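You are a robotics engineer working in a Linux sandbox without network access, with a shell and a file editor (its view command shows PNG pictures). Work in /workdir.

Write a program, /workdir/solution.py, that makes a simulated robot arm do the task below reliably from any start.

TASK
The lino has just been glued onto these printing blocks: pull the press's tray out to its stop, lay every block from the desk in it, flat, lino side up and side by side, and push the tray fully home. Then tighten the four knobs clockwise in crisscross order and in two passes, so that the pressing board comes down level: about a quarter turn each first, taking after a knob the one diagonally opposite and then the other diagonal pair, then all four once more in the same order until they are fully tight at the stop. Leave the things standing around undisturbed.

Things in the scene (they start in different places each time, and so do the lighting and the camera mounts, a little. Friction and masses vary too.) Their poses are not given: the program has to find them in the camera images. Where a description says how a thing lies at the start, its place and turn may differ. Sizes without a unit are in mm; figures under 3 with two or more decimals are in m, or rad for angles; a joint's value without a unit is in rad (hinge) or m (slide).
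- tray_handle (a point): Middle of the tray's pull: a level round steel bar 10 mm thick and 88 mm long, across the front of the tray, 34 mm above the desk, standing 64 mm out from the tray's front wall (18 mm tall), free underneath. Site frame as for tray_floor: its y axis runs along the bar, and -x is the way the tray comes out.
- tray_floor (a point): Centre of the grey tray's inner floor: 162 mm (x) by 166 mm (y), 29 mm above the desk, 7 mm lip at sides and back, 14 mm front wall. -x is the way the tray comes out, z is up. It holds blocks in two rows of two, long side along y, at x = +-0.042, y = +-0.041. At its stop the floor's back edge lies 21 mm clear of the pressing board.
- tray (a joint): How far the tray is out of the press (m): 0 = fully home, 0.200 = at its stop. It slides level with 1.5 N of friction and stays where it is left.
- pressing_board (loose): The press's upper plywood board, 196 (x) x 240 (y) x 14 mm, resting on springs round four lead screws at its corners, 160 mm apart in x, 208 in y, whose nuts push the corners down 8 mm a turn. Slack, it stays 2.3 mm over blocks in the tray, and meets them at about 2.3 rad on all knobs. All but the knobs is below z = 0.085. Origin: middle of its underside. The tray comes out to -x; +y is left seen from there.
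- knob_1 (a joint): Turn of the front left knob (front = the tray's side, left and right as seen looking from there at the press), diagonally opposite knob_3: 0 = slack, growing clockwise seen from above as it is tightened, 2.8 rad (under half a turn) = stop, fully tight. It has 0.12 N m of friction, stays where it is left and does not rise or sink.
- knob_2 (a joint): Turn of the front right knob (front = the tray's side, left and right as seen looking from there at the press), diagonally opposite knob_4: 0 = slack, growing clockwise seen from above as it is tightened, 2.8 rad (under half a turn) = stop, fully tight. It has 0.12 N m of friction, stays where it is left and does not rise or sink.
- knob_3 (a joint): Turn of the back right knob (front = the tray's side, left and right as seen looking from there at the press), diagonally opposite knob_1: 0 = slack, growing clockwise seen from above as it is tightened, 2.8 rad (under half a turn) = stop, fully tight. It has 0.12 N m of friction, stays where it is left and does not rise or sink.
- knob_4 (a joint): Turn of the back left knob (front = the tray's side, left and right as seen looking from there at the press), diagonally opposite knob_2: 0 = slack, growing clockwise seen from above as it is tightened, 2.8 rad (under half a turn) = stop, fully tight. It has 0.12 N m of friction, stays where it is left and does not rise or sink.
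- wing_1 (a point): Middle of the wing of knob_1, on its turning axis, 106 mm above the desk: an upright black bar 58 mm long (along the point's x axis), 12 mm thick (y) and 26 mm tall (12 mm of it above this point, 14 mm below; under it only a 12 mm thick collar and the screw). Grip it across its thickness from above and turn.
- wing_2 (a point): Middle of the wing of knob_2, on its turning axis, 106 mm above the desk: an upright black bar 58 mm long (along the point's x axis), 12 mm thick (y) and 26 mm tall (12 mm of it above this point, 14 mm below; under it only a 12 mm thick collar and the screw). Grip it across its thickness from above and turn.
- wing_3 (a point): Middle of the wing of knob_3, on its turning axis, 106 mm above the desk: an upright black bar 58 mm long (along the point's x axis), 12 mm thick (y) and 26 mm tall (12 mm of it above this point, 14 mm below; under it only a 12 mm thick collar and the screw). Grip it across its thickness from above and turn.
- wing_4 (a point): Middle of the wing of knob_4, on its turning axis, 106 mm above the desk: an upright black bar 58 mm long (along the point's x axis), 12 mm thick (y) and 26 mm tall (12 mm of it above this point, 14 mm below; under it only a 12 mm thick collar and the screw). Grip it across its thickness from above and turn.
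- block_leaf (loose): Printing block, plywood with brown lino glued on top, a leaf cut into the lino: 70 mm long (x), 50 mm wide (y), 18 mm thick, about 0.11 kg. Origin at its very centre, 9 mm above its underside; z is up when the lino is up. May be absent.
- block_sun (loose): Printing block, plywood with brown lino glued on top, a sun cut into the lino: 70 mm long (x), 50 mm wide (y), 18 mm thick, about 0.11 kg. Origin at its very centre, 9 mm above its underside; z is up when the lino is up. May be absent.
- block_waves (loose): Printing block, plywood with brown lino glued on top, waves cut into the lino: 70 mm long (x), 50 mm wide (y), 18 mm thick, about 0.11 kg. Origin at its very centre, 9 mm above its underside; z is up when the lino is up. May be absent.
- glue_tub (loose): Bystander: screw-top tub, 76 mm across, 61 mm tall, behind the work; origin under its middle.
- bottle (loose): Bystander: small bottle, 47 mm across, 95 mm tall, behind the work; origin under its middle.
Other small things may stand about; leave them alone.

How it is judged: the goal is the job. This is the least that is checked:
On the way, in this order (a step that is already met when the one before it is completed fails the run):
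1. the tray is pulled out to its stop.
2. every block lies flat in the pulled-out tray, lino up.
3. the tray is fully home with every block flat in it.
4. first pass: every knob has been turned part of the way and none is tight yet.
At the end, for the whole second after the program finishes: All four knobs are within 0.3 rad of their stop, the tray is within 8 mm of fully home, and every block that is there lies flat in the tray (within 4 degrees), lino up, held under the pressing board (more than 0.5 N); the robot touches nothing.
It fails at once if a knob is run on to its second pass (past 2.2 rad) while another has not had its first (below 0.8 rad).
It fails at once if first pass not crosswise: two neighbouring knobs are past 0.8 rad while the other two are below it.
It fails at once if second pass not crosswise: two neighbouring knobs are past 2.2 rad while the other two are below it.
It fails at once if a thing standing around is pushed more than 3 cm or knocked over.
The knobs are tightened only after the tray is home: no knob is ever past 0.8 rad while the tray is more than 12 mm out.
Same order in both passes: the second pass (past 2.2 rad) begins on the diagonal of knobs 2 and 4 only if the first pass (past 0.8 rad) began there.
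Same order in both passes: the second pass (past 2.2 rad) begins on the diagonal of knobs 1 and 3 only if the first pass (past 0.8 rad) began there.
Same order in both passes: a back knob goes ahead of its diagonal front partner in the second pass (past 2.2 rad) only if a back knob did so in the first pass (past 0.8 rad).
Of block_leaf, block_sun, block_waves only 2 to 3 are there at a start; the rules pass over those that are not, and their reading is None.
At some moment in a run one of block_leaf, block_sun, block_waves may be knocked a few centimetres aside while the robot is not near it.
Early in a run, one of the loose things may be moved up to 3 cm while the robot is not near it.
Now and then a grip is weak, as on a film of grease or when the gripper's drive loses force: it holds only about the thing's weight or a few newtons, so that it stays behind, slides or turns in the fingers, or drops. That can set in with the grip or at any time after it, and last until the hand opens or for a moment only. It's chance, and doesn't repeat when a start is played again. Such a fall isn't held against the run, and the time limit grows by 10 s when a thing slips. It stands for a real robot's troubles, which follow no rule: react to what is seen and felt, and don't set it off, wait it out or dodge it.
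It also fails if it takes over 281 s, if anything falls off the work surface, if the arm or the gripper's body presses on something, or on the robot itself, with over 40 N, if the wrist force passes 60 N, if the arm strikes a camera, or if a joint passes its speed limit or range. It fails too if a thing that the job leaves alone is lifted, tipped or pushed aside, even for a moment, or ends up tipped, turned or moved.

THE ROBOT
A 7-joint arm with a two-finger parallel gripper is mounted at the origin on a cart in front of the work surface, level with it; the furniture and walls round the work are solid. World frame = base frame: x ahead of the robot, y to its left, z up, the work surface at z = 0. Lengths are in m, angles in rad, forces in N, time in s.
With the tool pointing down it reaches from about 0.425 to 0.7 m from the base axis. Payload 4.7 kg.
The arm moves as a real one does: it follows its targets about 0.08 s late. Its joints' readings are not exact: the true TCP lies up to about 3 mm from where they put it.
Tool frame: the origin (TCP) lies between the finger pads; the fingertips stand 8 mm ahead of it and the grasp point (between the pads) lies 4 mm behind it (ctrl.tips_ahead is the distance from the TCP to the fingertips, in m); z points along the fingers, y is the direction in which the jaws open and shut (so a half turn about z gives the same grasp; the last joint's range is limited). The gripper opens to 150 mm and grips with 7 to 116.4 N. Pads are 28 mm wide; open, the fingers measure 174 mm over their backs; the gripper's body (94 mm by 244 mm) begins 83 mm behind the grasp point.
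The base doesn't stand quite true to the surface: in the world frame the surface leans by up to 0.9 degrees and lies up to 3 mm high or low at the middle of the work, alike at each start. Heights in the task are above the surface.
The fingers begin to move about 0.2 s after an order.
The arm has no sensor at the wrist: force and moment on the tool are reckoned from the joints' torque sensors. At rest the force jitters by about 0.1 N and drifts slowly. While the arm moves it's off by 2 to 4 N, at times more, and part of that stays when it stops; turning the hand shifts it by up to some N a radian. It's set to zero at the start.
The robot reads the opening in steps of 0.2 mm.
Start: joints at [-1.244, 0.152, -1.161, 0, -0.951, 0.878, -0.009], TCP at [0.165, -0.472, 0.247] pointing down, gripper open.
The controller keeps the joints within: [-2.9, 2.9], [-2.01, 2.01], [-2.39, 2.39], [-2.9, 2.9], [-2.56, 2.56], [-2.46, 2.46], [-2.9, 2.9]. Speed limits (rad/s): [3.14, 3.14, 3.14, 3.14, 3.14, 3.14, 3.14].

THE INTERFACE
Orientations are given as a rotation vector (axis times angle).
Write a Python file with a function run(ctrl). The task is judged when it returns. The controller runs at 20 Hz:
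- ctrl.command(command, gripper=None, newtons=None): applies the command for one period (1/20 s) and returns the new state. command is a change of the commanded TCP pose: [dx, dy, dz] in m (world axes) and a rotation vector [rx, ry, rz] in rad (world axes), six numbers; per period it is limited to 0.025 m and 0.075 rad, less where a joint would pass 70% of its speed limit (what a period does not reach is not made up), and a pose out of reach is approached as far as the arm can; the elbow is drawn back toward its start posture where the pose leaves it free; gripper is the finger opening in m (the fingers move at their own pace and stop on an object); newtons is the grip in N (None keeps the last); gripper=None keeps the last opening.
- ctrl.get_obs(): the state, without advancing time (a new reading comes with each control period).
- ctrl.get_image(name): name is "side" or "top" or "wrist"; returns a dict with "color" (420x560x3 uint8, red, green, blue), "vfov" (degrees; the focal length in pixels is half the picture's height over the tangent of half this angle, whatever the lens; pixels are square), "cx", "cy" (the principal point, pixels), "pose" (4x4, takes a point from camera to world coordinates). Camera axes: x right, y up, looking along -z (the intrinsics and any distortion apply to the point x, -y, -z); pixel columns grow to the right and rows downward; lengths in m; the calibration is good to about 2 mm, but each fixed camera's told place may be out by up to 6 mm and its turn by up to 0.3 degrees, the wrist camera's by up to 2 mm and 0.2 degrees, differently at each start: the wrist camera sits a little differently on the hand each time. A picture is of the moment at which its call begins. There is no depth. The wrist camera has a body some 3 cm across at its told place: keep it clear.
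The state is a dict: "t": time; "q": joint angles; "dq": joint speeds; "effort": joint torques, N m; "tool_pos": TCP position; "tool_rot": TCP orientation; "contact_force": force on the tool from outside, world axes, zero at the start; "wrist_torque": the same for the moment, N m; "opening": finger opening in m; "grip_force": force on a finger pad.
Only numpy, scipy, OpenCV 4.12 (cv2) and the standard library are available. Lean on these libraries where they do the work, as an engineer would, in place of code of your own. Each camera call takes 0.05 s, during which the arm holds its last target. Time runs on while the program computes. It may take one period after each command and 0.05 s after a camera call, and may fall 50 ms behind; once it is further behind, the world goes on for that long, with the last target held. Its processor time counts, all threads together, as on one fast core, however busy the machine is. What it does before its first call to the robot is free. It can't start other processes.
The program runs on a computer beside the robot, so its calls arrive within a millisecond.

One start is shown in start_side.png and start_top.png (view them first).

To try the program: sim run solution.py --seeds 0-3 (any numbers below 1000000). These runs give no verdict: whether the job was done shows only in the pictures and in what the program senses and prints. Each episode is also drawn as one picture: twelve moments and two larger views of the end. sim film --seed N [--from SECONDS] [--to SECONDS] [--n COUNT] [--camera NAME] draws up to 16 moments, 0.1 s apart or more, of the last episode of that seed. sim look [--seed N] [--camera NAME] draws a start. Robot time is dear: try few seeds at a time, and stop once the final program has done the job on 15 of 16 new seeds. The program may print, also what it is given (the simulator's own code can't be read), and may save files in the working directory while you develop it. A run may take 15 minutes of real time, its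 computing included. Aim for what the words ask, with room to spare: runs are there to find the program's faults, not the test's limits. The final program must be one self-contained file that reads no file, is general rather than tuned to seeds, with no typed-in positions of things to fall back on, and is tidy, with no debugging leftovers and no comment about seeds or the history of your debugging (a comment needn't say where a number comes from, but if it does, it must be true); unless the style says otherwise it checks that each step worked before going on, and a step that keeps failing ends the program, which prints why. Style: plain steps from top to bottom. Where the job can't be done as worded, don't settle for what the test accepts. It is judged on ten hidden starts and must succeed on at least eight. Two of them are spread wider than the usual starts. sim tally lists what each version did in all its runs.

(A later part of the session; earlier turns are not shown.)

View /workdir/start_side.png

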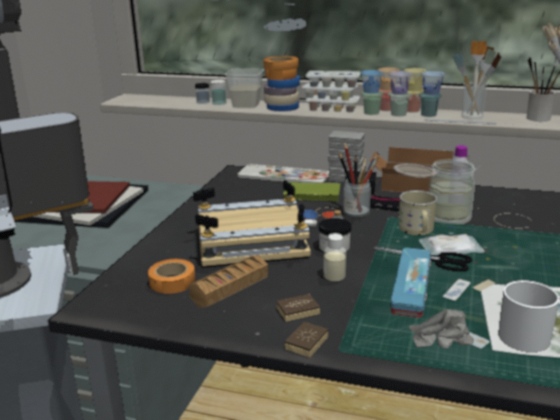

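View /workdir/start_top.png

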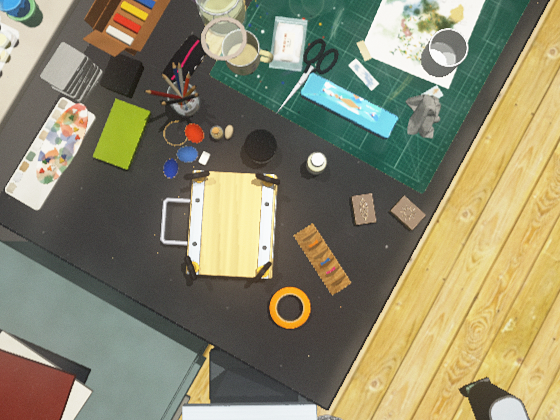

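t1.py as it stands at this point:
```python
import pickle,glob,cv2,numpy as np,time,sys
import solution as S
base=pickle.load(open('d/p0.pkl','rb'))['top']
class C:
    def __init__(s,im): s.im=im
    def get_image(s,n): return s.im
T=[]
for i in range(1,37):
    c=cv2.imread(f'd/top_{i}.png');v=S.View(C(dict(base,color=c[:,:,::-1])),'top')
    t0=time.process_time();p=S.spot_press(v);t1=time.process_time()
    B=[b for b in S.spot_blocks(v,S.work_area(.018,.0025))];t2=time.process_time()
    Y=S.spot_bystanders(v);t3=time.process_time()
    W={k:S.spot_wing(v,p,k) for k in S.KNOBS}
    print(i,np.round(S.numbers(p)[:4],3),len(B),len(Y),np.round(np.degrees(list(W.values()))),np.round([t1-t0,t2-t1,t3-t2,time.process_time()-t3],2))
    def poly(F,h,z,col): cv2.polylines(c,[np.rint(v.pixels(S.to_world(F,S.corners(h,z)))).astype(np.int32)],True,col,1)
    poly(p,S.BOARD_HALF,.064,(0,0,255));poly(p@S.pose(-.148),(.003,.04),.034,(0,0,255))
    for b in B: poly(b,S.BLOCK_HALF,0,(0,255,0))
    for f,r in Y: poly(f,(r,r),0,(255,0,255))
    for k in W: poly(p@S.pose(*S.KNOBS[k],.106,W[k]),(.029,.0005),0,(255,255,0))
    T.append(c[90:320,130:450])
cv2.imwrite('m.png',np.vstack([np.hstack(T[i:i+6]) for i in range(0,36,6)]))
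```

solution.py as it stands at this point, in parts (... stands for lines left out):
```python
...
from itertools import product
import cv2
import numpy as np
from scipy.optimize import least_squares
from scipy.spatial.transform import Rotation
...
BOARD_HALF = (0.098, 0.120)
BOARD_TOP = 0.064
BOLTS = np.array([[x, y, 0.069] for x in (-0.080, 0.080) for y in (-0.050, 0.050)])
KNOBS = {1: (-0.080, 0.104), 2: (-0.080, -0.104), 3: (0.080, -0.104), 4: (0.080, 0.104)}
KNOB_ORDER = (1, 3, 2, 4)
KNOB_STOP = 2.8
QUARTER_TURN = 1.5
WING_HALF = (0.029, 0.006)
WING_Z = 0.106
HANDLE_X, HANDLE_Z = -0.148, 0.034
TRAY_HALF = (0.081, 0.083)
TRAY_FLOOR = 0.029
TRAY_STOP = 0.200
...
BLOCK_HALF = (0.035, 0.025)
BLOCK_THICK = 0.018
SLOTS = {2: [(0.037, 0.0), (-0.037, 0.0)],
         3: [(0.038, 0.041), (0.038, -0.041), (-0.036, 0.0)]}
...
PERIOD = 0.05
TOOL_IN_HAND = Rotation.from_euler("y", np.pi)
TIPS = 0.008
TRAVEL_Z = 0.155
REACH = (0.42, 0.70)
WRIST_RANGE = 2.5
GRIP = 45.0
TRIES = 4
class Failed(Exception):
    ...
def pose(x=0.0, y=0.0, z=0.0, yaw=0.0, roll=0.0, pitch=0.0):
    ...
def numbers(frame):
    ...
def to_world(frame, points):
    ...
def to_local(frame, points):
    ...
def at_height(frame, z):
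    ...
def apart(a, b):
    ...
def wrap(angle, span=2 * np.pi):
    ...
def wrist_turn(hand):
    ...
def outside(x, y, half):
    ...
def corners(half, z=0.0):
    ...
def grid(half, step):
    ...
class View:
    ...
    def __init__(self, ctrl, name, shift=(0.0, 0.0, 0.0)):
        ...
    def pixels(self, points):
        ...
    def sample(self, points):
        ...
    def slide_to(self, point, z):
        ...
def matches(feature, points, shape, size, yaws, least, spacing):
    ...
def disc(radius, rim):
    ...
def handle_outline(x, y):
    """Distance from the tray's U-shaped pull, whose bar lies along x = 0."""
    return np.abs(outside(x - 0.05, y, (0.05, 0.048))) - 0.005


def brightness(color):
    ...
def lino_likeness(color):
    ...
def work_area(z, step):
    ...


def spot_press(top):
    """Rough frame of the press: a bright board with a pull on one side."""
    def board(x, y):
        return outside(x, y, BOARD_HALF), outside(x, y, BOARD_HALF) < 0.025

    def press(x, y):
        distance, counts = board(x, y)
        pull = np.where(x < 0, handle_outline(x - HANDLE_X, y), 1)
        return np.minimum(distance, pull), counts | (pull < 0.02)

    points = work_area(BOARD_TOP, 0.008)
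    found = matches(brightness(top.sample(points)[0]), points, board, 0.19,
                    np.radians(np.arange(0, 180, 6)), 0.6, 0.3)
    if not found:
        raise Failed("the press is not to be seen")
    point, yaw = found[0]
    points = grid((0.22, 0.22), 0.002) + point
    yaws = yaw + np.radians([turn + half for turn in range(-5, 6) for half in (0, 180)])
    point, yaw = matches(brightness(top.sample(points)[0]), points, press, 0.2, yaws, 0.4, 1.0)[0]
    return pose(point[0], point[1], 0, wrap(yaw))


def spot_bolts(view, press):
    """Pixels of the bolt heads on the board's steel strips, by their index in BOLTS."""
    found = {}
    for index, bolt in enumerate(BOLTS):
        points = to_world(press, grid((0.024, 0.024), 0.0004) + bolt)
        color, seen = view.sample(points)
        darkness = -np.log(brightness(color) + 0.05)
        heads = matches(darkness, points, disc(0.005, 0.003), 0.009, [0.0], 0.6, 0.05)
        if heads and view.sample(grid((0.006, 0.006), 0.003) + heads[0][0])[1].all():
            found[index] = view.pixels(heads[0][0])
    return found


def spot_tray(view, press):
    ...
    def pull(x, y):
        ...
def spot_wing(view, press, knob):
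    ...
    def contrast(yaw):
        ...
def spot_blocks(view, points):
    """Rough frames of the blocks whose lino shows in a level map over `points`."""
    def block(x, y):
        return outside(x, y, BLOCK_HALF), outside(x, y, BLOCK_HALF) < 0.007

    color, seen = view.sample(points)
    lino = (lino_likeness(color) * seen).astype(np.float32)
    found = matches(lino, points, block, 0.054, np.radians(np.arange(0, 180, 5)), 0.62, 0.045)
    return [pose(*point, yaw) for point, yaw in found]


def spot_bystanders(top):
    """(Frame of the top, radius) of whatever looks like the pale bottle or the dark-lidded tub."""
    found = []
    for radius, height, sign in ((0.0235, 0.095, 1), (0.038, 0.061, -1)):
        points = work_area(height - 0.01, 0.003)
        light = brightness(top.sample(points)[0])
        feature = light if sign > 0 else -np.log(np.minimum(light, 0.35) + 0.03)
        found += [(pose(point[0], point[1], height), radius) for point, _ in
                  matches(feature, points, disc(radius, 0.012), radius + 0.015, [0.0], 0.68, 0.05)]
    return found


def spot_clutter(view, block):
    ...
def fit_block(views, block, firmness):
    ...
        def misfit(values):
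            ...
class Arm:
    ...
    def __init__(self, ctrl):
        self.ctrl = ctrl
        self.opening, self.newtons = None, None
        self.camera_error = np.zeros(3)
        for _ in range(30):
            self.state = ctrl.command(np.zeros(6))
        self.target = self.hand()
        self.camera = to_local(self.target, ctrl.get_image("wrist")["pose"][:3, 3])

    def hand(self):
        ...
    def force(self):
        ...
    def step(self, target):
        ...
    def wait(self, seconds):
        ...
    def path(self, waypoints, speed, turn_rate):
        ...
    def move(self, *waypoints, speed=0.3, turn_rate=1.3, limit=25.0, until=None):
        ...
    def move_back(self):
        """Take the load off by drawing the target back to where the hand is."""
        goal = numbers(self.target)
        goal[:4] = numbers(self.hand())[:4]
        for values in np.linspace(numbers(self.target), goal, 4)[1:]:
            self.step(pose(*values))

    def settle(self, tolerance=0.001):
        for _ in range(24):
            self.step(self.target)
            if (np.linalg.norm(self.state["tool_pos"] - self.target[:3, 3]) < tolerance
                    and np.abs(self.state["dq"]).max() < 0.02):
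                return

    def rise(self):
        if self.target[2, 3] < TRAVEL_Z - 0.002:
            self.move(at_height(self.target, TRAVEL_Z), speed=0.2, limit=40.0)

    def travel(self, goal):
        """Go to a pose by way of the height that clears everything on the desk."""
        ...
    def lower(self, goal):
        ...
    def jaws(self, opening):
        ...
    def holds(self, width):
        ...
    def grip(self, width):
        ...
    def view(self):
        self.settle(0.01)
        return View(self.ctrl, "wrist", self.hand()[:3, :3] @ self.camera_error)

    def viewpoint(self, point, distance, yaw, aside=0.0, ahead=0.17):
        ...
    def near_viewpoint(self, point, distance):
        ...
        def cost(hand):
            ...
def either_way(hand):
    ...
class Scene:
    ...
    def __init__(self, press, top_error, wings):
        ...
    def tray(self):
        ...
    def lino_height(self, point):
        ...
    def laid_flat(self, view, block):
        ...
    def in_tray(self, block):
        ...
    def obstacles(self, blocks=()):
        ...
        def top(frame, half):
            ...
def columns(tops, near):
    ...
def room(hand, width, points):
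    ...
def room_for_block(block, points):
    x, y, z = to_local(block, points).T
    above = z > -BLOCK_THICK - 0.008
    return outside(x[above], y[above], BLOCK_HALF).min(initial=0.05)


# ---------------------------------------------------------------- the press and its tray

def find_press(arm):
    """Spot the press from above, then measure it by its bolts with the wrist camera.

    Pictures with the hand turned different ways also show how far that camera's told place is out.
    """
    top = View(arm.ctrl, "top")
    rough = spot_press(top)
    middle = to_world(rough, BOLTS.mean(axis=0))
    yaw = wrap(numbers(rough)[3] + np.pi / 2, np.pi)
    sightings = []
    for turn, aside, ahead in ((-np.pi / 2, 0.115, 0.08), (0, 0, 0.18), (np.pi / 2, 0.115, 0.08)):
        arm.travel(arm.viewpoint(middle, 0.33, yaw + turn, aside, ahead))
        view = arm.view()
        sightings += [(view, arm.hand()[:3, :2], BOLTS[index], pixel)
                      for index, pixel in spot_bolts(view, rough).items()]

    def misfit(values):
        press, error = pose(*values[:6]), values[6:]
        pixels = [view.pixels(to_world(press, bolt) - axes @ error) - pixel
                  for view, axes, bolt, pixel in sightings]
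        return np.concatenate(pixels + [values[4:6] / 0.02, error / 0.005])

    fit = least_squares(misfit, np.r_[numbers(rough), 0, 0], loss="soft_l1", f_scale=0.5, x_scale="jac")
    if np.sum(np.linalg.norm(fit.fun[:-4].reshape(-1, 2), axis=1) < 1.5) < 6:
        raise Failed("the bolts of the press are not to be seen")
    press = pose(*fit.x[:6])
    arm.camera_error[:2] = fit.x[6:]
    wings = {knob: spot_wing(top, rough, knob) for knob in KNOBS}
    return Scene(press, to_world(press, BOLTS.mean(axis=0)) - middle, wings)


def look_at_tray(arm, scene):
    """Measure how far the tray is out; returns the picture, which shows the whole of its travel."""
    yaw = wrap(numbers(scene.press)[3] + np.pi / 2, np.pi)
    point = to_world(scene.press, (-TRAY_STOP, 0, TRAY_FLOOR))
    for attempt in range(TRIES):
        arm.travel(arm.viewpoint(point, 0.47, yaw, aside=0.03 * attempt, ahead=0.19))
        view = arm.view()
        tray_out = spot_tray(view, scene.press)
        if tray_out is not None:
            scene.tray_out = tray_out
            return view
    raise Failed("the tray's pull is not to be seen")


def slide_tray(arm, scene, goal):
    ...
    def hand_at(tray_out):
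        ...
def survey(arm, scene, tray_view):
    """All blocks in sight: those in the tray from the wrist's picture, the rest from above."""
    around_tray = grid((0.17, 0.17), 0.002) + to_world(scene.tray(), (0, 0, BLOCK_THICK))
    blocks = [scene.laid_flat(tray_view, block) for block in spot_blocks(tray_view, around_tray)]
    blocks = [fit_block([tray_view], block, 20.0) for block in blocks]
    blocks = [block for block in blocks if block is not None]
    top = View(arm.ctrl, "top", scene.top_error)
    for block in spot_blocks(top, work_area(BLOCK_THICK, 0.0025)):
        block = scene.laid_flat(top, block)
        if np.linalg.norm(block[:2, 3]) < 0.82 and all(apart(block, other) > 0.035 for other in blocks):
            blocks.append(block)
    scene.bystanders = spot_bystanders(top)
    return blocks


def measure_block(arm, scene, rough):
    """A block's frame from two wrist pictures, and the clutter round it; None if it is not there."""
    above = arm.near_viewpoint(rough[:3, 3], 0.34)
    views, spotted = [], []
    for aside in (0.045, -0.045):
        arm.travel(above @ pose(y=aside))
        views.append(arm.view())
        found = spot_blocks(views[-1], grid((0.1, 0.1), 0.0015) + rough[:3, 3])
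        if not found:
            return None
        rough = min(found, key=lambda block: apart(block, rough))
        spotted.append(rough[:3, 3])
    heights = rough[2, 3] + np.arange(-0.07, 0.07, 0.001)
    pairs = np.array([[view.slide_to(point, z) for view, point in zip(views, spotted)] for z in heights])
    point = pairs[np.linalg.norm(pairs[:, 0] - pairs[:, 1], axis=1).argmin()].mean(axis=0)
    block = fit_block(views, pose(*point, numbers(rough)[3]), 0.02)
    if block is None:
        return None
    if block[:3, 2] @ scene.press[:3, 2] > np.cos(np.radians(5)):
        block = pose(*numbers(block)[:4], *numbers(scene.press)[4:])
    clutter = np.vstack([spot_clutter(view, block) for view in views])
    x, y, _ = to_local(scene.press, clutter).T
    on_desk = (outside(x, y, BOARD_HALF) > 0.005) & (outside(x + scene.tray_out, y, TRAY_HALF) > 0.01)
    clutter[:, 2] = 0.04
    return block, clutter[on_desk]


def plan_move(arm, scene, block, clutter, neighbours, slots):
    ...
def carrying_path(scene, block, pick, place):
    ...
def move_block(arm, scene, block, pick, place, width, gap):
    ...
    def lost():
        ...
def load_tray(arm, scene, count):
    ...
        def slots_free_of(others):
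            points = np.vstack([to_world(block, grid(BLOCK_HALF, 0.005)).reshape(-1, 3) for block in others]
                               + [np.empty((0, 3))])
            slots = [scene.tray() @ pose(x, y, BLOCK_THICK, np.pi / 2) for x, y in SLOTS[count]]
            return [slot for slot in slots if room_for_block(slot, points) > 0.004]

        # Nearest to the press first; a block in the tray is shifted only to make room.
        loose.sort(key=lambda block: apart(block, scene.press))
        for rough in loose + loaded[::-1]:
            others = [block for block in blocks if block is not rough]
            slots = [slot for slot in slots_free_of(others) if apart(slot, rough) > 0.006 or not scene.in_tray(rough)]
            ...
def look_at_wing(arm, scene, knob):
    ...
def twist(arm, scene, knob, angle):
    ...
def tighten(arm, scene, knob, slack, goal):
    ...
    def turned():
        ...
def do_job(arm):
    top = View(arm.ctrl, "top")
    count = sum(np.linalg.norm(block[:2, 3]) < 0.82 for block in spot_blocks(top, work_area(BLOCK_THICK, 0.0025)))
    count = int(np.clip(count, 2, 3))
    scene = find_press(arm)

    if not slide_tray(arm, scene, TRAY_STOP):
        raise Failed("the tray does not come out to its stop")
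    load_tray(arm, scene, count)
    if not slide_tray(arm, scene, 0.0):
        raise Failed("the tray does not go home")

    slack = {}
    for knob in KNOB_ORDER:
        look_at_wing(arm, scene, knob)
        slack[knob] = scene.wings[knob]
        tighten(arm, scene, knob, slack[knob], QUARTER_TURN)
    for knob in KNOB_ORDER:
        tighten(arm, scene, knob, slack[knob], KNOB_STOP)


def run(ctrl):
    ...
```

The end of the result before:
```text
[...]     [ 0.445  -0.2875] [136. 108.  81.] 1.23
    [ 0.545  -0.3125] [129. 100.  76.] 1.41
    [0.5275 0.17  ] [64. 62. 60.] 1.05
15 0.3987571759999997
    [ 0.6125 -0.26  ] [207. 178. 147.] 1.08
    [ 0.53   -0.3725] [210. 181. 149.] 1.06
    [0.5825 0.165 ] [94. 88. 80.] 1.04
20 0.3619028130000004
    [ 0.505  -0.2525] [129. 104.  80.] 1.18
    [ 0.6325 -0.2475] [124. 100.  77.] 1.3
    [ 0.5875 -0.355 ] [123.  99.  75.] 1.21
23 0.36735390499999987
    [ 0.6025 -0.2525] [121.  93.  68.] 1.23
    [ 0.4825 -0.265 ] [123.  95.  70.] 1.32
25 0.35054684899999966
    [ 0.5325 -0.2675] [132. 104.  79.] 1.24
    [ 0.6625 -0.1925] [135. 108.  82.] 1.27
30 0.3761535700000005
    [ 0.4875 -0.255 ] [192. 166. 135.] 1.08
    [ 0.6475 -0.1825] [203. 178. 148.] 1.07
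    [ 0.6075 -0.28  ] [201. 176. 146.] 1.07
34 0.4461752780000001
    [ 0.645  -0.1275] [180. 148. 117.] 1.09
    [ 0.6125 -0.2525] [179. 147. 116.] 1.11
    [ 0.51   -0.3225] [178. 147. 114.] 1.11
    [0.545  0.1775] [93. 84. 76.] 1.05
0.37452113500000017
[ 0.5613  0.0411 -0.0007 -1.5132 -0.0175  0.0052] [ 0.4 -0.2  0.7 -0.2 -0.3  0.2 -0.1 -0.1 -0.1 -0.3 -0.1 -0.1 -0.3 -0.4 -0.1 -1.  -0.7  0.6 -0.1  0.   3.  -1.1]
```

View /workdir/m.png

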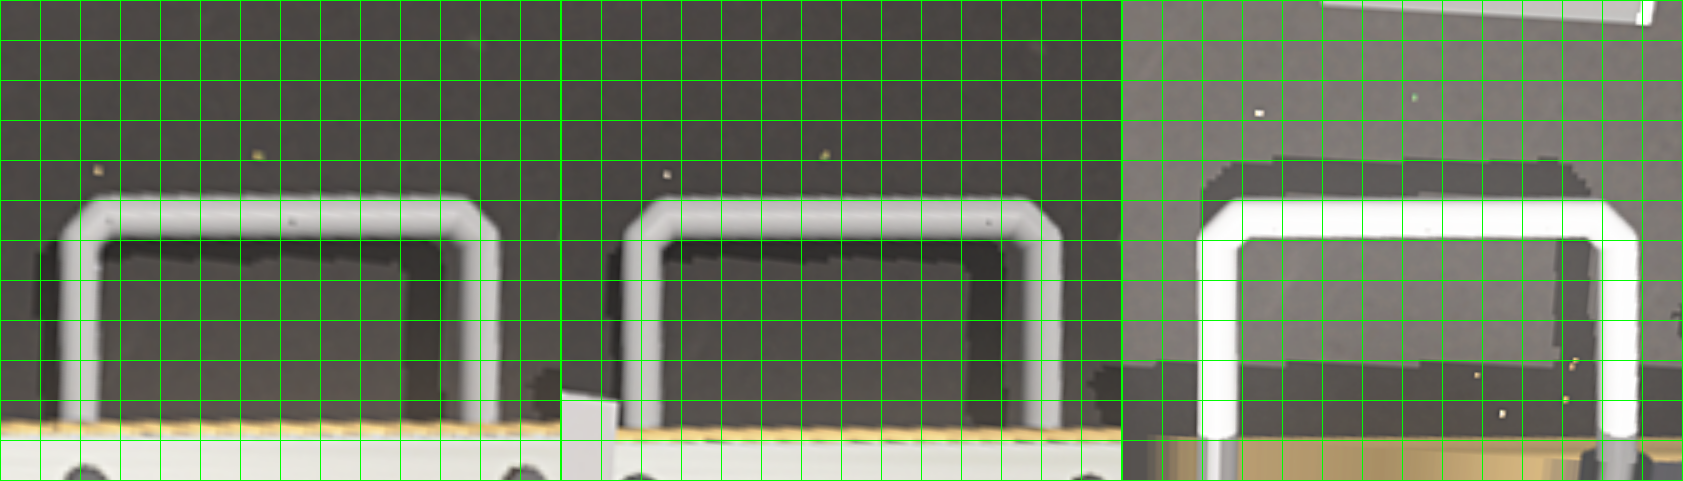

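```bash
cd /workdir; python3 - <<'E'
s=open('solution.py').read()
a=s.index("    def press(x, y):\n");b=s.index("def spot_bolts")
s=s[:a]+'''    points = work_area(BOARD_TOP, 0.008)
    found = matches(brightness(top.sample(points)[0]), points, board, 0.19,
                    np.radians(np.arange(0, 180, 6)), 0.6, 0.3)
    for point, yaw in found:
        points = grid((0.2, 0.2), 0.002) + point
        for point, yaw in matches(brightness(top.sample(points)[0]), points, board, 0.19,
                                  yaw + np.radians(np.arange(-5, 6)), 0.6, 1.0):
            for press in either_way(pose(point[0], point[1], 0, yaw)):
                if spot_tray(top, press) is not None:
                    return press
    raise Failed("the press is not to be seen")


'''+s[b:]
s=s.replace('''    return [pose(*point, yaw) for point, yaw in found]
''','''    blocks = []
    for point, yaw in found:
        inner = to_world(pose(*point, yaw), grid((0.03, 0.02), 0.002))
        red, green, blue = np.median(view.sample(inner)[0], axis=(0, 1))
        if red - blue > 12 + 0.04 * (red + green + blue):
            blocks.append(pose(*point, yaw))
    return blocks
''')
s=s.replace("(0.05, 0.048)","(0.05, 0.05)")
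s=s.replace("light = brightness(top.sample(points)[0])\n        feature","light = top.sample(points)[0].min(axis=2) / 255\n        feature")
s=s.replace("    scene.bystanders = spot_bystanders(top)\n","""    scene.bystanders = [(frame, radius) for frame, radius in spot_bystanders(top)
                        if all(apart(frame, block) > 0.035 for block in blocks)]
""")
s=s.replace("""    sightings = []
""","""    sightings, views = [], []
""").replace("""        view = arm.view()
        sightings +=""","""        view = arm.view()
        views.append(view)
        sightings +=""")
s=s.replace("""    return Scene(press, to_world(press, BOLTS.mean(axis=0)) - middle, wings)
""","""    scene = Scene(press, to_world(press, BOLTS.mean(axis=0)) - middle, wings)
    scene.tray_out = spot_tray(views[1], press)
    return scene
""")
open('solution.py','w').write(s)
E
cat > wrap.py <<'E'


# ---- development logging
import pickle, time as _t, os as _os, builtins as _b, traceback as _tb
_run = run
def run(ctrl):
    np.set_printoptions(precision=4, suppress=True, linewidth=200)
    LOG = dict(steps=[], images=[], calls=[])
    now = [0.0]
    class C:
        tips_ahead = ctrl.tips_ahead
        def command(s, c, gripper=None, newtons=None):
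            o = ctrl.command(c, gripper=gripper, newtons=newtons); now[0] = o['t']
            LOG['steps'].append((np.array(c), gripper, o)); return o
        def get_image(s, n):
            im = ctrl.get_image(n); LOG['images'].append((now[0], n, im)); return im
        def get_obs(s): return ctrl.get_obs()
    G = globals()
    G['print'] = lambda *a: _b.print(f'[{now[0]:6.1f}]', *a)
    def trace(name, show):
        f = G[name]
        def g(*a, **k):
            r = f(*a, **k); LOG['calls'].append((now[0], name, len(LOG['images']) - 1, r if name != 'find_press' else r.press))
            try: print('   ', name, show(r, *a))
            except Exception as e: print('   ', name, r is None or e)
            return r
        G[name] = g
    trace('find_press', lambda r, arm: (numbers(r.press), arm.camera_error, r.top_error, r.tray_out, np.array(list(r.wings.values()))))
    trace('measure_block', lambda r, arm, sc, ro: (numbers(r[0]), 'dz', round(r[0][2, 3] - sc.lino_height(r[0][:3, 3]), 4), len(r[1])))
    trace('plan_move', lambda r, arm, sc, b, *a: (numbers(np.linalg.inv(b) @ r[0]).round(3), numbers(np.linalg.inv(sc.tray()) @ r[1])[:2].round(3), r[2], round(float(r[3]), 4)))
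    trace('survey', lambda r, arm, sc, *a: ([numbers(np.linalg.inv(sc.tray()) @ b)[:4].round(4).tolist() for b in r], round(float(sc.tray_out), 4)))
    try: _run(C())
    except Exception: _tb.print_exc(); _b.print(_tb.format_exc())
    q = LOG['calls'][0][3][:2, 3] if LOG['calls'] else (0, 0)
    name = f'd/run_{int(_t.time()) % 100000}_{int(q[0]*1e4)}.pkl'
    _b.print(name); pickle.dump(LOG, open(name, 'wb'))
E
cat > go.sh <<'E'
cd /workdir; cat solution.py wrap.py > dev.py; sim run dev.py --seeds $1
E
OMP_NUM_THREADS=1 python3 t1.py | awk '{print $1,$2,$3,$4,$5,$6,$7,$8,$9,$10}' | column -c 200; time sh go.sh 1
```

```text
seed 1: ran (40.16 s, 0.61 s of it while the program computed)
  peaks (forces smoothed over 0.04 s; joint_speed as a share of its limit): {'wrist_N': 6.35, 'joint_speed': 0.58}
  printed:
    [  10.1]     find_press (array([ 0.5634,  0.0407, -0.001 , -1.5135, -0.0038,  0.004 ]), array([ 0.0017, -0.0009,  0.    ]), array([ 0.0017, -0.003 , -0.001 ]), np.float64(0.008000000000000007), array([0.4189, 2.1729, 1.1519, 2.7489]))
    [  17.6] tray 7 mm out
    [  24.7] tray 7 mm out
    [  31.8] tray 7 mm out
    [  38.8] tray 7 mm out
    [  38.8] stopped: the tray does not come out to its stop
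    d/run_24621_5634.pkl
seed 1 drawn, picture: /workdir/pics/film_3_1.png
1 run
bash: column: command not found

real	1m46.646s
user	0m0.050s
sys	0m0.015s
```

```bash
cd /workdir; cat > lg.py <<'E'
import pickle,sys,numpy as np,glob
from scipy.spatial.transform import Rotation as R
np.set_printoptions(precision=1,suppress=True,linewidth=220,sign=' ')
L=pickle.load(open(glob.glob('d/run_*'+sys.argv[1]+'*')[0],'rb'));a,b=map(float,sys.argv[2:4]);n=int(sys.argv[4]) if len(sys.argv)>4 else 1
tp=None
for i,(c,g,o) in enumerate(L['steps']):
    r=R.from_rotvec(o['tool_rot'])*R.from_euler('y',np.pi)
    if i<30: tp=np.array(o['tool_pos']);tr=r
    else: tp=tp+c[:3];tr=R.from_rotvec(c[3:])*tr
    if a<=o['t']<=b and i%n==0:
        print(f"{o['t']:.2f}",o['tool_pos']*1000,'err',(o['tool_pos']-tp)*1000,f"yaw {r.as_euler('XYZ')[2]:.3f} e {(r*tr.inv()).as_rotvec()[2]:.3f} F",o['contact_force'],f"Tz {o['wrist_torque'][2]:.2f} op {o['opening']*1000:.1f} g {o['grip_force']:.0f}")
E
python3 lg.py 24621 0 1.6 3; python3 lg.py 24621 11 17 2
```

```text
0.05 [ 163.2 -468.4  239. ] err [ 0.  0.  0.] yaw -1.238 e 0.000 F [-0.3  0.4  3.2] Tz 0.03 op 150.0 g 0
0.20 [ 163.1 -468.4  238.8] err [ 0.  0.  0.] yaw -1.238 e 0.000 F [ 1.  -0.2  2.5] Tz -0.08 op 150.0 g 0
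0.35 [ 163.2 -468.7  238.7] err [ 0.  0.  0.] yaw -1.239 e 0.000 F [ 1.6  1.1  3.4] Tz -0.14 op 150.0 g 0
0.50 [ 163.2 -468.7  238.6] err [ 0.  0.  0.] yaw -1.239 e 0.000 F [ 0.4  0.6  3.7] Tz -0.02 op 150.0 g 0
0.65 [ 163.1 -468.7  238.5] err [ 0.  0.  0.] yaw -1.239 e 0.000 F [ 1.3  0.6  3.4] Tz -0.08 op 150.0 g 0
0.80 [ 163.1 -468.7  238.5] err [ 0.  0.  0.] yaw -1.239 e 0.000 F [-0.3  0.3  2.5] Tz 0.05 op 150.0 g 0
0.95 [ 163.1 -468.6  238.4] err [ 0.  0.  0.] yaw -1.239 e 0.000 F [-0.7  1.9  2.9] Tz 0.08 op 150.0 g 0
1.10 [ 163.1 -468.6  238.4] err [ 0.  0.  0.] yaw -1.239 e 0.000 F [ 0.5 -0.4  3. ] Tz -0.03 op 150.0 g 0
1.25 [ 163.1 -468.6  238.4] err [ 0.  0.  0.] yaw -1.239 e 0.000 F [ 0.8  0.5  3.5] Tz -0.04 op 150.0 g 0
1.40 [ 163.1 -468.6  238.4] err [ 0.  0.  0.] yaw -1.239 e 0.000 F [ 0.7 -0.5  4.5] Tz -0.04 op 150.0 g 0
11.06 [ 509.    84.2  184.1] err [ -4.6 -17.1  10.5] yaw 0.725 e 0.076 F [-0.4  5.1  2.9] Tz -0.44 op 36.1 g 0
11.16 [ 517.9  105.   179.9] err [ -4.7 -17.2  10.4] yaw 0.595 e 0.076 F [ 0.1  4.5  4. ] Tz -0.42 op 36.1 g 0
11.26 [ 526.9  125.9  175.7] err [ -4.7 -17.3  10.3] yaw 0.465 e 0.076 F [ 1.3  3.8  3.1] Tz -0.33 op 36.1 g 0
11.36 [ 535.9  146.7  171.6] err [ -4.6 -17.2  10.2] yaw 0.335 e 0.075 F [ 2.   3.2  2. ] Tz -0.30 op 36.1 g 0
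11.46 [ 544.5  167.   167.4] err [ -3.7 -14.8   9.6] yaw 0.212 e 0.063 F [ 1.4  3.9  3.6] Tz -0.35 op 36.1 g 0
11.56 [ 550.9  185.2  163.9] err [-2.  -7.5  8.2] yaw 0.121 e 0.039 F [ 1.   3.8  2.4] Tz -0.35 op 36.1 g 0
11.66 [ 555.9  198.5  162.2] err [ 1.4  2.2  7.1] yaw 0.076 e 0.017 F [ 2.1  5.6  2. ] Tz -0.22 op 36.1 g 0
11.76 [ 556.7  197.7  162.1] err [ 2.1  1.1  7.1] yaw 0.060 e 0.003 F [ 1.6  4.3  1.1] Tz -0.41 op 36.1 g 0
11.86 [ 555.3  196.4  162.6] err [ 0.7 -0.2  8.6] yaw 0.059 e 0.002 F [ 1.9  2.7  2.9] Tz -0.31 op 36.1 g 0
11.96 [ 553.6  195.3  162.3] err [-1.  -1.3 14.6] yaw 0.060 e 0.003 F [ 0.5  3.   2.7] Tz -0.41 op 36.1 g 0
12.06 [ 558.9  196.7  157.6] err [  4.3   0.1  23.7] yaw 0.061 e 0.004 F [ 1.7  4.1  7.7] Tz -0.36 op 36.1 g 0
12.16 [ 559.   196.1  140.1] err [ 4.4 -0.5 25. ] yaw 0.061 e 0.003 F [ 3.   3.8  2.8] Tz -0.39 op 36.1 g 0
12.26 [ 556.5  195.1  120.1] err [ 1.9 -1.5 24.9] yaw 0.061 e 0.004 F [ 0.6  2.9  3.6] Tz -0.30 op 36.1 g 0
12.36 [ 556.7  195.1  100.2] err [ 2.1 -1.5 23.3] yaw 0.061 e 0.004 F [ 1.3  3.6  3.4] Tz -0.36 op 36.1 g 0
12.46 [ 556.5  194.8   82.7] err [ 1.9 -1.8 18.3] yaw 0.061 e 0.004 F [ 2.4  4.7  3.8] Tz -0.45 op 36.1 g 0
12.56 [ 555.8  194.1   71.4] err [ 1.2 -2.4 12.2] yaw 0.061 e 0.003 F [ 1.7  3.5  2.8] Tz -0.38 op 36.1 g 0
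12.66 [ 556.3  193.7   68. ] err [ 1.7 -2.9  9.5] yaw 0.060 e 0.003 F [ 0.5  5.   4.1] Tz -0.47 op 36.1 g 0
12.76 [ 557.   193.3   67.8] err [ 2.4 -3.3  9.3] yaw 0.060 e 0.003 F [-0.1  4.6  4.6] Tz -0.42 op 36.1 g 0
12.86 [ 556.8  193.2   67.4] err [ 2.2 -3.4  9. ] yaw 0.060 e 0.003 F [ 0.7  4.6  3.8] Tz -0.44 op 36.1 g 0
12.96 [ 556.8  193.1   67.3] err [ 2.2 -3.5  8.9] yaw 0.061 e 0.003 F [ 1.3  4.5  3.7] Tz -0.43 op 36.1 g 0
13.06 [ 556.8  193.1   67.2] err [ 2.2 -3.5  8.7] yaw 0.061 e 0.003 F [ 1.2  4.   4. ] Tz -0.41 op 36.1 g 0
13.16 [ 556.9  193.1   67.1] err [ 2.3 -3.5  8.7] yaw 0.061 e 0.003 F [ 1.   3.7  3.9] Tz -0.37 op 36.1 g 0
13.26 [ 556.9  193.1   67.1] err [ 2.3 -3.5  8.7] yaw 0.061 e 0.003 F [ 1.1  4.1  4.1] Tz -0.40 op 36.1 g 0
13.36 [ 556.9  193.1   67.1] err [ 2.3 -3.4  8.7] yaw 0.061 e 0.004 F [ 1.4  4.   4.2] Tz -0.39 op 36.1 g 0
13.46 [ 557.   193.2   67.1] err [ 2.4 -3.4  8.7] yaw 0.061 e 0.004 F [ 1.5  4.2  4.5] Tz -0.41 op 36.1 g 0
13.56 [ 557.   193.2   67.1] err [ 2.4 -3.4  8.7] yaw 0.061 e 0.004 F [ 1.6  4.2  4.4] Tz -0.41 op 36.1 g 0
13.66 [ 556.8  193.1   66.7] err [ 2.2 -3.5  8.3] yaw 0.061 e 0.004 F [ 1.5  4.   3.9] Tz -0.42 op 36.1 g 0
13.76 [ 556.8  193.1   66.7] err [ 2.2 -3.5  8.3] yaw 0.061 e 0.004 F [ 2.2  5.   3.3] Tz -0.49 op 36.1 g 0
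13.86 [ 556.3  192.9   66.5] err [ 1.7 -3.7  8.1] yaw 0.061 e 0.004 F [ 2.1  5.   2.1] Tz -0.49 op 36.1 g 0
13.96 [ 556.7  193.1   66.5] err [ 2.1 -3.5 10.1] yaw 0.061 e 0.004 F [ 1.5  4.8  3.1] Tz -0.45 op 36.1 g 0
14.06 [ 556.2  192.9   63.7] err [ 1.6 -3.7 11.2] yaw 0.061 e 0.004 F [ 2.1  5.4  4.3] Tz -0.51 op 36.1 g 0
14.16 [ 554.5  192.3   58.9] err [-0.1 -4.3 10.5] yaw 0.061 e 0.004 F [ 1.3  4.2  4.1] Tz -0.43 op 36.1 g 0
14.26 [ 555.1  192.5   55.1] err [ 0.5 -4.1 10.6] yaw 0.061 e 0.004 F [ 1.2  3.9  4.1] Tz -0.39 op 36.1 g 0
14.36 [ 555.6  192.7   51.2] err [ 1.  -3.9 10.7] yaw 0.061 e 0.004 F [ 0.5  3.9  3.1] Tz -0.37 op 36.1 g 0
14.46 [ 555.9  192.8   47.3] err [ 1.3 -3.8 10.8] yaw 0.061 e 0.004 F [ 0.8  4.1  2.5] Tz -0.37 op 36.1 g 0
14.56 [ 556.   192.9   43.3] err [ 1.4 -3.7 10.8] yaw 0.061 e 0.004 F [ 2.   4.8  3.7] Tz -0.47 op 36.1 g 0
14.66 [ 555.9  192.8   39.6] err [ 1.3 -3.7  9.2] yaw 0.061 e 0.004 F [ 1.2  4.   2.9] Tz -0.39 op 36.1 g 0
14.76 [ 555.8  192.8   38.5] err [ 1.2 -3.8  8. ] yaw 0.062 e 0.004 F [ 1.8  3.8  3.6] Tz -0.40 op 36.1 g 0
14.86 [ 556.3  193.    38.6] err [ 1.7 -3.6  8.2] yaw 0.061 e 0.004 F [ 1.9  4.4  3.5] Tz -0.44 op 36.1 g 0
14.96 [ 556.3  193.    38.7] err [ 1.7 -3.6  8.2] yaw 0.061 e 0.004 F [ 1.3  4.3  3.6] Tz -0.41 op 36.1 g 0
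15.06 [ 556.2  192.9   38.5] err [ 1.6 -3.7  8.1] yaw 0.061 e 0.004 F [ 1.   4.   2.8] Tz -0.40 op 36.1 g 0
15.16 [ 556.3  193.    38.7] err [ 1.7 -3.6  8.2] yaw 0.061 e 0.004 F [ 0.6  3.2  3.9] Tz -0.32 op 30.9 g 0
15.26 [ 556.3  193.    38.6] err [ 1.7 -3.6  8.2] yaw 0.061 e 0.004 F [ 1.4  3.4  2.7] Tz -0.36 op 30.1 g 0
15.36 [ 556.2  193.    38.6] err [ 1.6 -3.6  8.1] yaw 0.061 e 0.004 F [ 1.4  3.3  2.9] Tz -0.35 op 29.9 g 0
15.46 [ 556.3  193.    38.7] err [ 1.7 -3.6  7.1] yaw 0.061 e 0.004 F [ 1.8  3.3  3.5] Tz -0.34 op 29.9 g 0
15.56 [ 556.2  193.    38.6] err [ 1.6 -3.6  0.9] yaw 0.061 e 0.004 F [ 2.   3.2  2.6] Tz -0.33 op 29.9 g 0
15.66 [ 553.4  192.    41.9] err [-1.2 -4.6 -9.6] yaw 0.061 e 0.004 F [ 1.8  4.4 -2.1] Tz -0.44 op 29.9 g 0
15.76 [ 552.9  191.7   59.9] err [ -1.7  -4.9 -10.5] yaw 0.060 e 0.003 F [ 2.6  5.2 -0.5] Tz -0.49 op 29.9 g 0
15.86 [ 556.1  192.8   83.4] err [ 1.5 -3.8 -7. ] yaw 0.060 e 0.003 F [ 0.1  3.8  2.3] Tz -0.34 op 29.9 g 0
15.96 [ 556.7  193.   104.5] err [ 2.1 -3.6 -5.8] yaw 0.059 e 0.002 F [ 1.3  4.7  1.6] Tz -0.45 op 29.9 g 0
16.06 [ 556.5  192.9  124.4] err [ 1.9 -3.7 -5.2] yaw 0.059 e 0.002 F [ 1.9  2.   1.5] Tz -0.25 op 29.9 g 0
16.16 [ 556.9  193.   143.1] err [ 2.3 -3.6 -1.8] yaw 0.059 e 0.002 F [ 1.3  4.9  2.8] Tz -0.46 op 29.9 g 0
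16.26 [ 557.2  193.1  156.6] err [ 2.6 -3.5  3.7] yaw 0.060 e 0.002 F [ 1.   4.7  2.3] Tz -0.44 op 29.9 g 0
16.36 [ 556.8  193.   162.2] err [ 2.2 -3.6  7.3] yaw 0.060 e 0.003 F [ 1.4  3.1  2.3] Tz -0.33 op 29.9 g 0
16.46 [ 556.1  192.7  162.7] err [ 1.7 -3.9  7.5] yaw 0.060 e 0.003 F [ 1.9  3.5  1.7] Tz -0.38 op 29.9 g 0
16.56 [ 555.3  192.5  163.3] err [ 4.2 -5.   5. ] yaw 0.060 e 0.003 F [ 2.3  4.  -0.3] Tz -0.39 op 29.9 g 0
16.66 [ 553.   191.6  170.9] err [12.7 -8.6  2.6] yaw 0.054 e -0.003 F [ 2.2  4.1  1.1] Tz -0.37 op 29.9 g 0
16.76 [ 546.5  189.8  185.8] err [ 24.5 -15.2   0.6] yaw 0.046 e -0.011 F [ 7.3  1.5  0.3] Tz -0.41 op 29.9 g 0
16.86 [ 524.1  199.1  204.6] err [ 23.4 -11.4  -0.5] yaw 0.050 e -0.007 F [ 4.5  1.5  0.3] Tz -0.47 op 29.9 g 0
16.96 [ 499.6  207.1  225.4] err [20.6 -9.   0.3] yaw 0.055 e -0.002 F [ 3.7  1.8  2.8] Tz -0.40 op 29.9 g 0
```

```bash
cd /workdir; python3 - <<'E'
s=open('solution.py').read()
a=s.index("    def settle(self");b=s.index("    def rise(self")
s=s[:a]+'''    def settle(self, tolerance=0.0012):
        """Come to rest in free space, and make up for any gap between the target and the hand."""
        goal = self.target
        for _ in range(3):
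            recent = []
            while len(recent) < 4 or (np.ptp(recent[-4:], axis=0).max() > 0.0005 and len(recent) < 20):
                self.step(goal)
                recent.append(self.state["tool_pos"])
            if np.linalg.norm(recent[-1] - goal[:3, 3]) < tolerance:
                return
            self.target = self.hand()
            self.move(goal, speed=0.04)

'''+s[b:]
s=s.replace("self.settle(0.01)","self.settle(0.004)")
s=s.replace('''        for _ in range(30):
            self.state = ctrl.command(np.zeros(6))
''','''        self.state = ctrl.command(np.zeros(6))
''')
open('solution.py','w').write(s)
E
sed -i 's/if i<30/if i<1/' lg.py
time sh go.sh 1;  OMP_NUM_THREADS=1 python3 t1.py | cut -c1-50
```

```text
seed 1: ran (230.35 s, 3.7 s of it while the program computed)
  peaks (forces smoothed over 0.04 s; joint_speed as a share of its limit): {'wrist_N': 19.74, 'joint_speed': 0.58}
  printed:
    [   9.1]     find_press (array([ 0.5634,  0.0407, -0.0011, -1.5138, -0.0038,  0.0054]), array([ 0.0016, -0.0009,  0.    ]), array([ 0.0017, -0.0031, -0.0011]), np.float64(0.008000000000000007), array([0.4189, 2.1729, 1.1519, 2.7489]))
    [  20.8] tray 202 mm out
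    [  21.5]     survey ([[0.371, 0.052, -0.011, -2.7623], [0.531, 0.0479, -0.011, 1.601], [0.5521, -0.0635, -0.011, 1.9501]], 0.202)
    [  21.5] 0 of 3 blocks in the tray
    [  24.9]     measure_block (array([ 0.6268, -0.1279,  0.0156,  2.0154,  0.0248,  0.0986]), 'dz', np.float64(-0.0017), 248)
    [  24.9]     plan_move (array([ 0.   ,  0.002,  0.   , -1.571, -0.2  ,  0.   ]), array([0.036, 0.041]), 0.07, 0.0158)
    [  30.6] the block slipped out of the fingers
    [  34.2]     survey ([[0.3578, 0.0403, -0.011, -2.8496], [0.531, 0.0479, -0.011, 1.601], [0.5521, -0.0635, -0.011, 1.9501]], 0.202)
    [  34.2] 0 of 3 blocks in the tray
    [  38.1]     measure_block (array([ 0.6139, -0.1138,  0.0145,  1.9676,  0.0351,  0.0864]), 'dz', np.float64(-0.0028), 517)
    [  38.1]     plan_move (array([ 0.   ,  0.01 ,  0.   , -1.571, -0.2  ,  0.   ]), array([0.028, 0.041]), 0.07, 0.0067)
    [  52.8]     survey ([[-0.0205, 0.0026, 0.018, 1.5718], [0.531, 0.0479, -0.011, 1.601], [0.5521, -0.0635, -0.011, 1.9501]], 0.202)
    [  52.8] 1 of 3 blocks in the tray
    [  57.0]     measure_block (array([ 0.6325, -0.2884,  0.0145,  0.082 , -0.0038,  0.0054]), 'dz', np.float64(-0.0034), 38)
    [  57.0]     plan_move (array([ 0.   ,  0.   , -0.001, -1.571, -0.   ,  0.   ]), array([0.038, 0.041]), 0.07, 0.0256)
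    [  63.0] the block slipped out of the fingers
    [  67.0]     survey ([[-0.0205, 0.0027, 0.018, 1.5759], [0.5307, 0.0429, -0.011, 1.601], [0.5521, -0.0635, -0.011, 1.9501]], 0.202)
    [  67.0] 1 of 3 blocks in the tray
    [  71.0]     measure_block (array([ 0.628 , -0.2879,  0.0146,  0.0843, -0.0038,  0.0054]), 'dz', np.float64(-0.0032), 81)
    [  71.0]     plan_move (array([ 0.   ,  0.   , -0.001, -1.571, -0.   ,  0.   ]), array([0.038, 0.041]), 0.07, 0.021)
    [  88.4]     survey ([[-0.0198, 0.0029, 0.018, 1.5649], [0.0396, 0.0394, 0.018, 1.5721], [0.5521, -0.0635, -0.011, 1.9501]], 0.202)
    [  88.4] 2 of 3 blocks in the tray
    [  92.5]     measure_block (array([ 0.5216, -0.3144,  0.0164,  0.462 ,  0.0317,  0.0876]), 'dz', np.float64(-0.0021), 691)
    [  92.5]     plan_move True
    [  97.0]     measure_block (array([ 0.5941,  0.2049,  0.0429,  0.0588, -0.0038,  0.0054]), 'dz', np.float64(-0.0022), 0)
    [  97.0]     plan_move True
    [ 100.0]     measure_block (array([0.5552, 0.2626, 0.0425, 0.0556, 0.0671, 0.0749]), 'dz', np.float64(-0.0026), 0)
    [ 100.0]     plan_move (array([ 0.   , -0.   , -0.005,  1.571, -0.   ,  0.   ]), array([-0.036, -0.   ]), 0.07, 0.0201)
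    [ 113.0]     survey ([[-0.0349, -0.002, 0.018, 1.5852], [0.0399, 0.0389, 0.018, 1.571], [0.5521, -0.0635, -0.011, 1.9501]], 0.202)
    [ 113.0] 2 of 3 blocks in the tray
    [ 116.9]     measure_block (array([ 0.5216, -0.3144,  0.0163,  0.4626,  0.0371,  0.0852]), 'dz', np.float64(-0.0022), 691)
    [ 116.9]     plan_move (array([ 0.   , -0.   , -0.005,  0.   , -0.   ,  0.   ]), array([ 0.038, -0.041]), 0.05, 0.0271)
    [ 130.4]     survey ([[0.0378, -0.0422, 0.018, 1.5647], [-0.035, -0.0023, 0.018, 1.5688], [0.0397, 0.0389, 0.018, 1.5753]], 0.202)
    [ 130.4] 3 of 3 blocks in the tray
    [ 142.0] tray 3 mm out
    [ 154.6] knob 1 turned 1.49 rad
    [ 165.5] knob 3 turned 1.49 rad
    [ 177.3] knob 2 turned 1.49 rad
    [ 189.3] knob 4 turned 1.49 rad
    [ 197.9] knob 1 turned 2.72 rad, at its stop
    [ 207.5] knob 3 turned 2.62 rad, at its stop
    [ 218.0] knob 2 turned 2.67 rad, at its stop
    [ 228.6] knob 4 turned 2.64 rad, at its stop
    [ 228.6] done
    d/run_25179_5633.pkl
seed 1 drawn, picture: /workdir/pics/film_4_1.png
1 run
1 [ 0.562  0.044  0.    -1.518] 3 2 [ 24. 124.  66
2 [ 0.548  0.02   0.    -1.676] 3 2 [  7. 117.  74
3 [ 0.542  0.014  0.    -1.571] 3 2 [ 18. 122.  63
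4 [ 0.538  0.042  0.    -1.658] 2 2 [ 18. 110.  62
5 [ 0.554  0.042  0.    -1.623] 3 2 [ 12. 112.  81
6 [ 0.564  0.03   0.    -1.641] 2 2 [ 22. 128.  64
7 [ 0.568  0.006  0.    -1.536] 3 2 [ 20. 119.  82
8 [ 0.564  0.07   0.    -1.641] 3 2 [ 20. 122.  64
9 [ 0.534  0.056  0.    -1.501] 3 2 [ 18. 122.  68
10 [ 0.568  0.036  0.    -1.658] 3 2 [  9. 111.  8
11 [ 0.516  0.03   0.    -1.728] 3 2 [ 16. 122.  6
12 [ 0.576  0.036  0.    -1.623] 3 2 [  7. 128.  6
13 [ 0.546  0.056  0.    -1.71 ] 3 2 [  0. 128.  6
14 [ 0.54   0.024  0.    -1.466] 3 2 [ 29. 114.  8
15 [ 0.556  0.036  0.    -1.693] 2 2 [ 10. 124.  6
16 [ 0.56   0.02   0.    -1.623] 3 2 [  2. 124.  6
17 [ 0.566  0.03   0.    -1.466] 2 2 [ 20. 119.  6
18 [ 0.542  0.028  0.    -1.676] 3 2 [ 26. 111.  8
19 [ 0.542  0.048  0.    -1.676] 2 2 [  7. 111.  8
20 [ 0.54   0.04   0.    -1.571] 3 2 [ 20. 115.  7
21 [ 0.544  0.048  0.    -1.71 ] 3 2 [ 10. 123.  7
22 [ 0.53   0.016  0.    -1.571] 2 2 [  4. 115.  7
23 [ 0.566  0.034  0.    -1.623] 2 2 [ 20. 120.  7
24 [ 0.554  0.016  0.    -1.588] 3 2 [ 12. 117.  7
25 [ 0.546  0.026  0.    -1.641] 2 2 [ 21. 104.  5
26 [ 0.542  0.026  0.    -1.536] 2 2 [ 26. 117.  7
27 [ 0.572  0.036  0.    -1.641] 3 2 [  7. 122.  8
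28 [ 0.562  0.034  0.    -1.676] 3 2 [ 20. 117.  7
29 [ 0.516  0.028  0.    -1.658] 2 2 [ 24. 111.  7
30 [ 0.546  0.034  0.    -1.71 ] 3 2 [ 21. 124.  6
31 [ 0.556  0.02   0.    -1.571] 3 2 [ 15. 124.  7
32 [ 0.532  0.044  0.    -1.641] 2 2 [ 20. 120.  6
33 [ 0.534  0.004  0.    -1.571] 2 2 [ 24. 124.  8
34 [ 0.542  0.046  0.    -1.536] 3 2 [  4. 111.  6
35 [ 0.54   0.036  0.    -1.484] 3 2 [  7. 111.  6
36 [ 0.524  0.012  0.    -1.623] 3 2 [ 29. 123.  7

real	8m54.388s
user	0m0.047s
sys	0m0.024s
```

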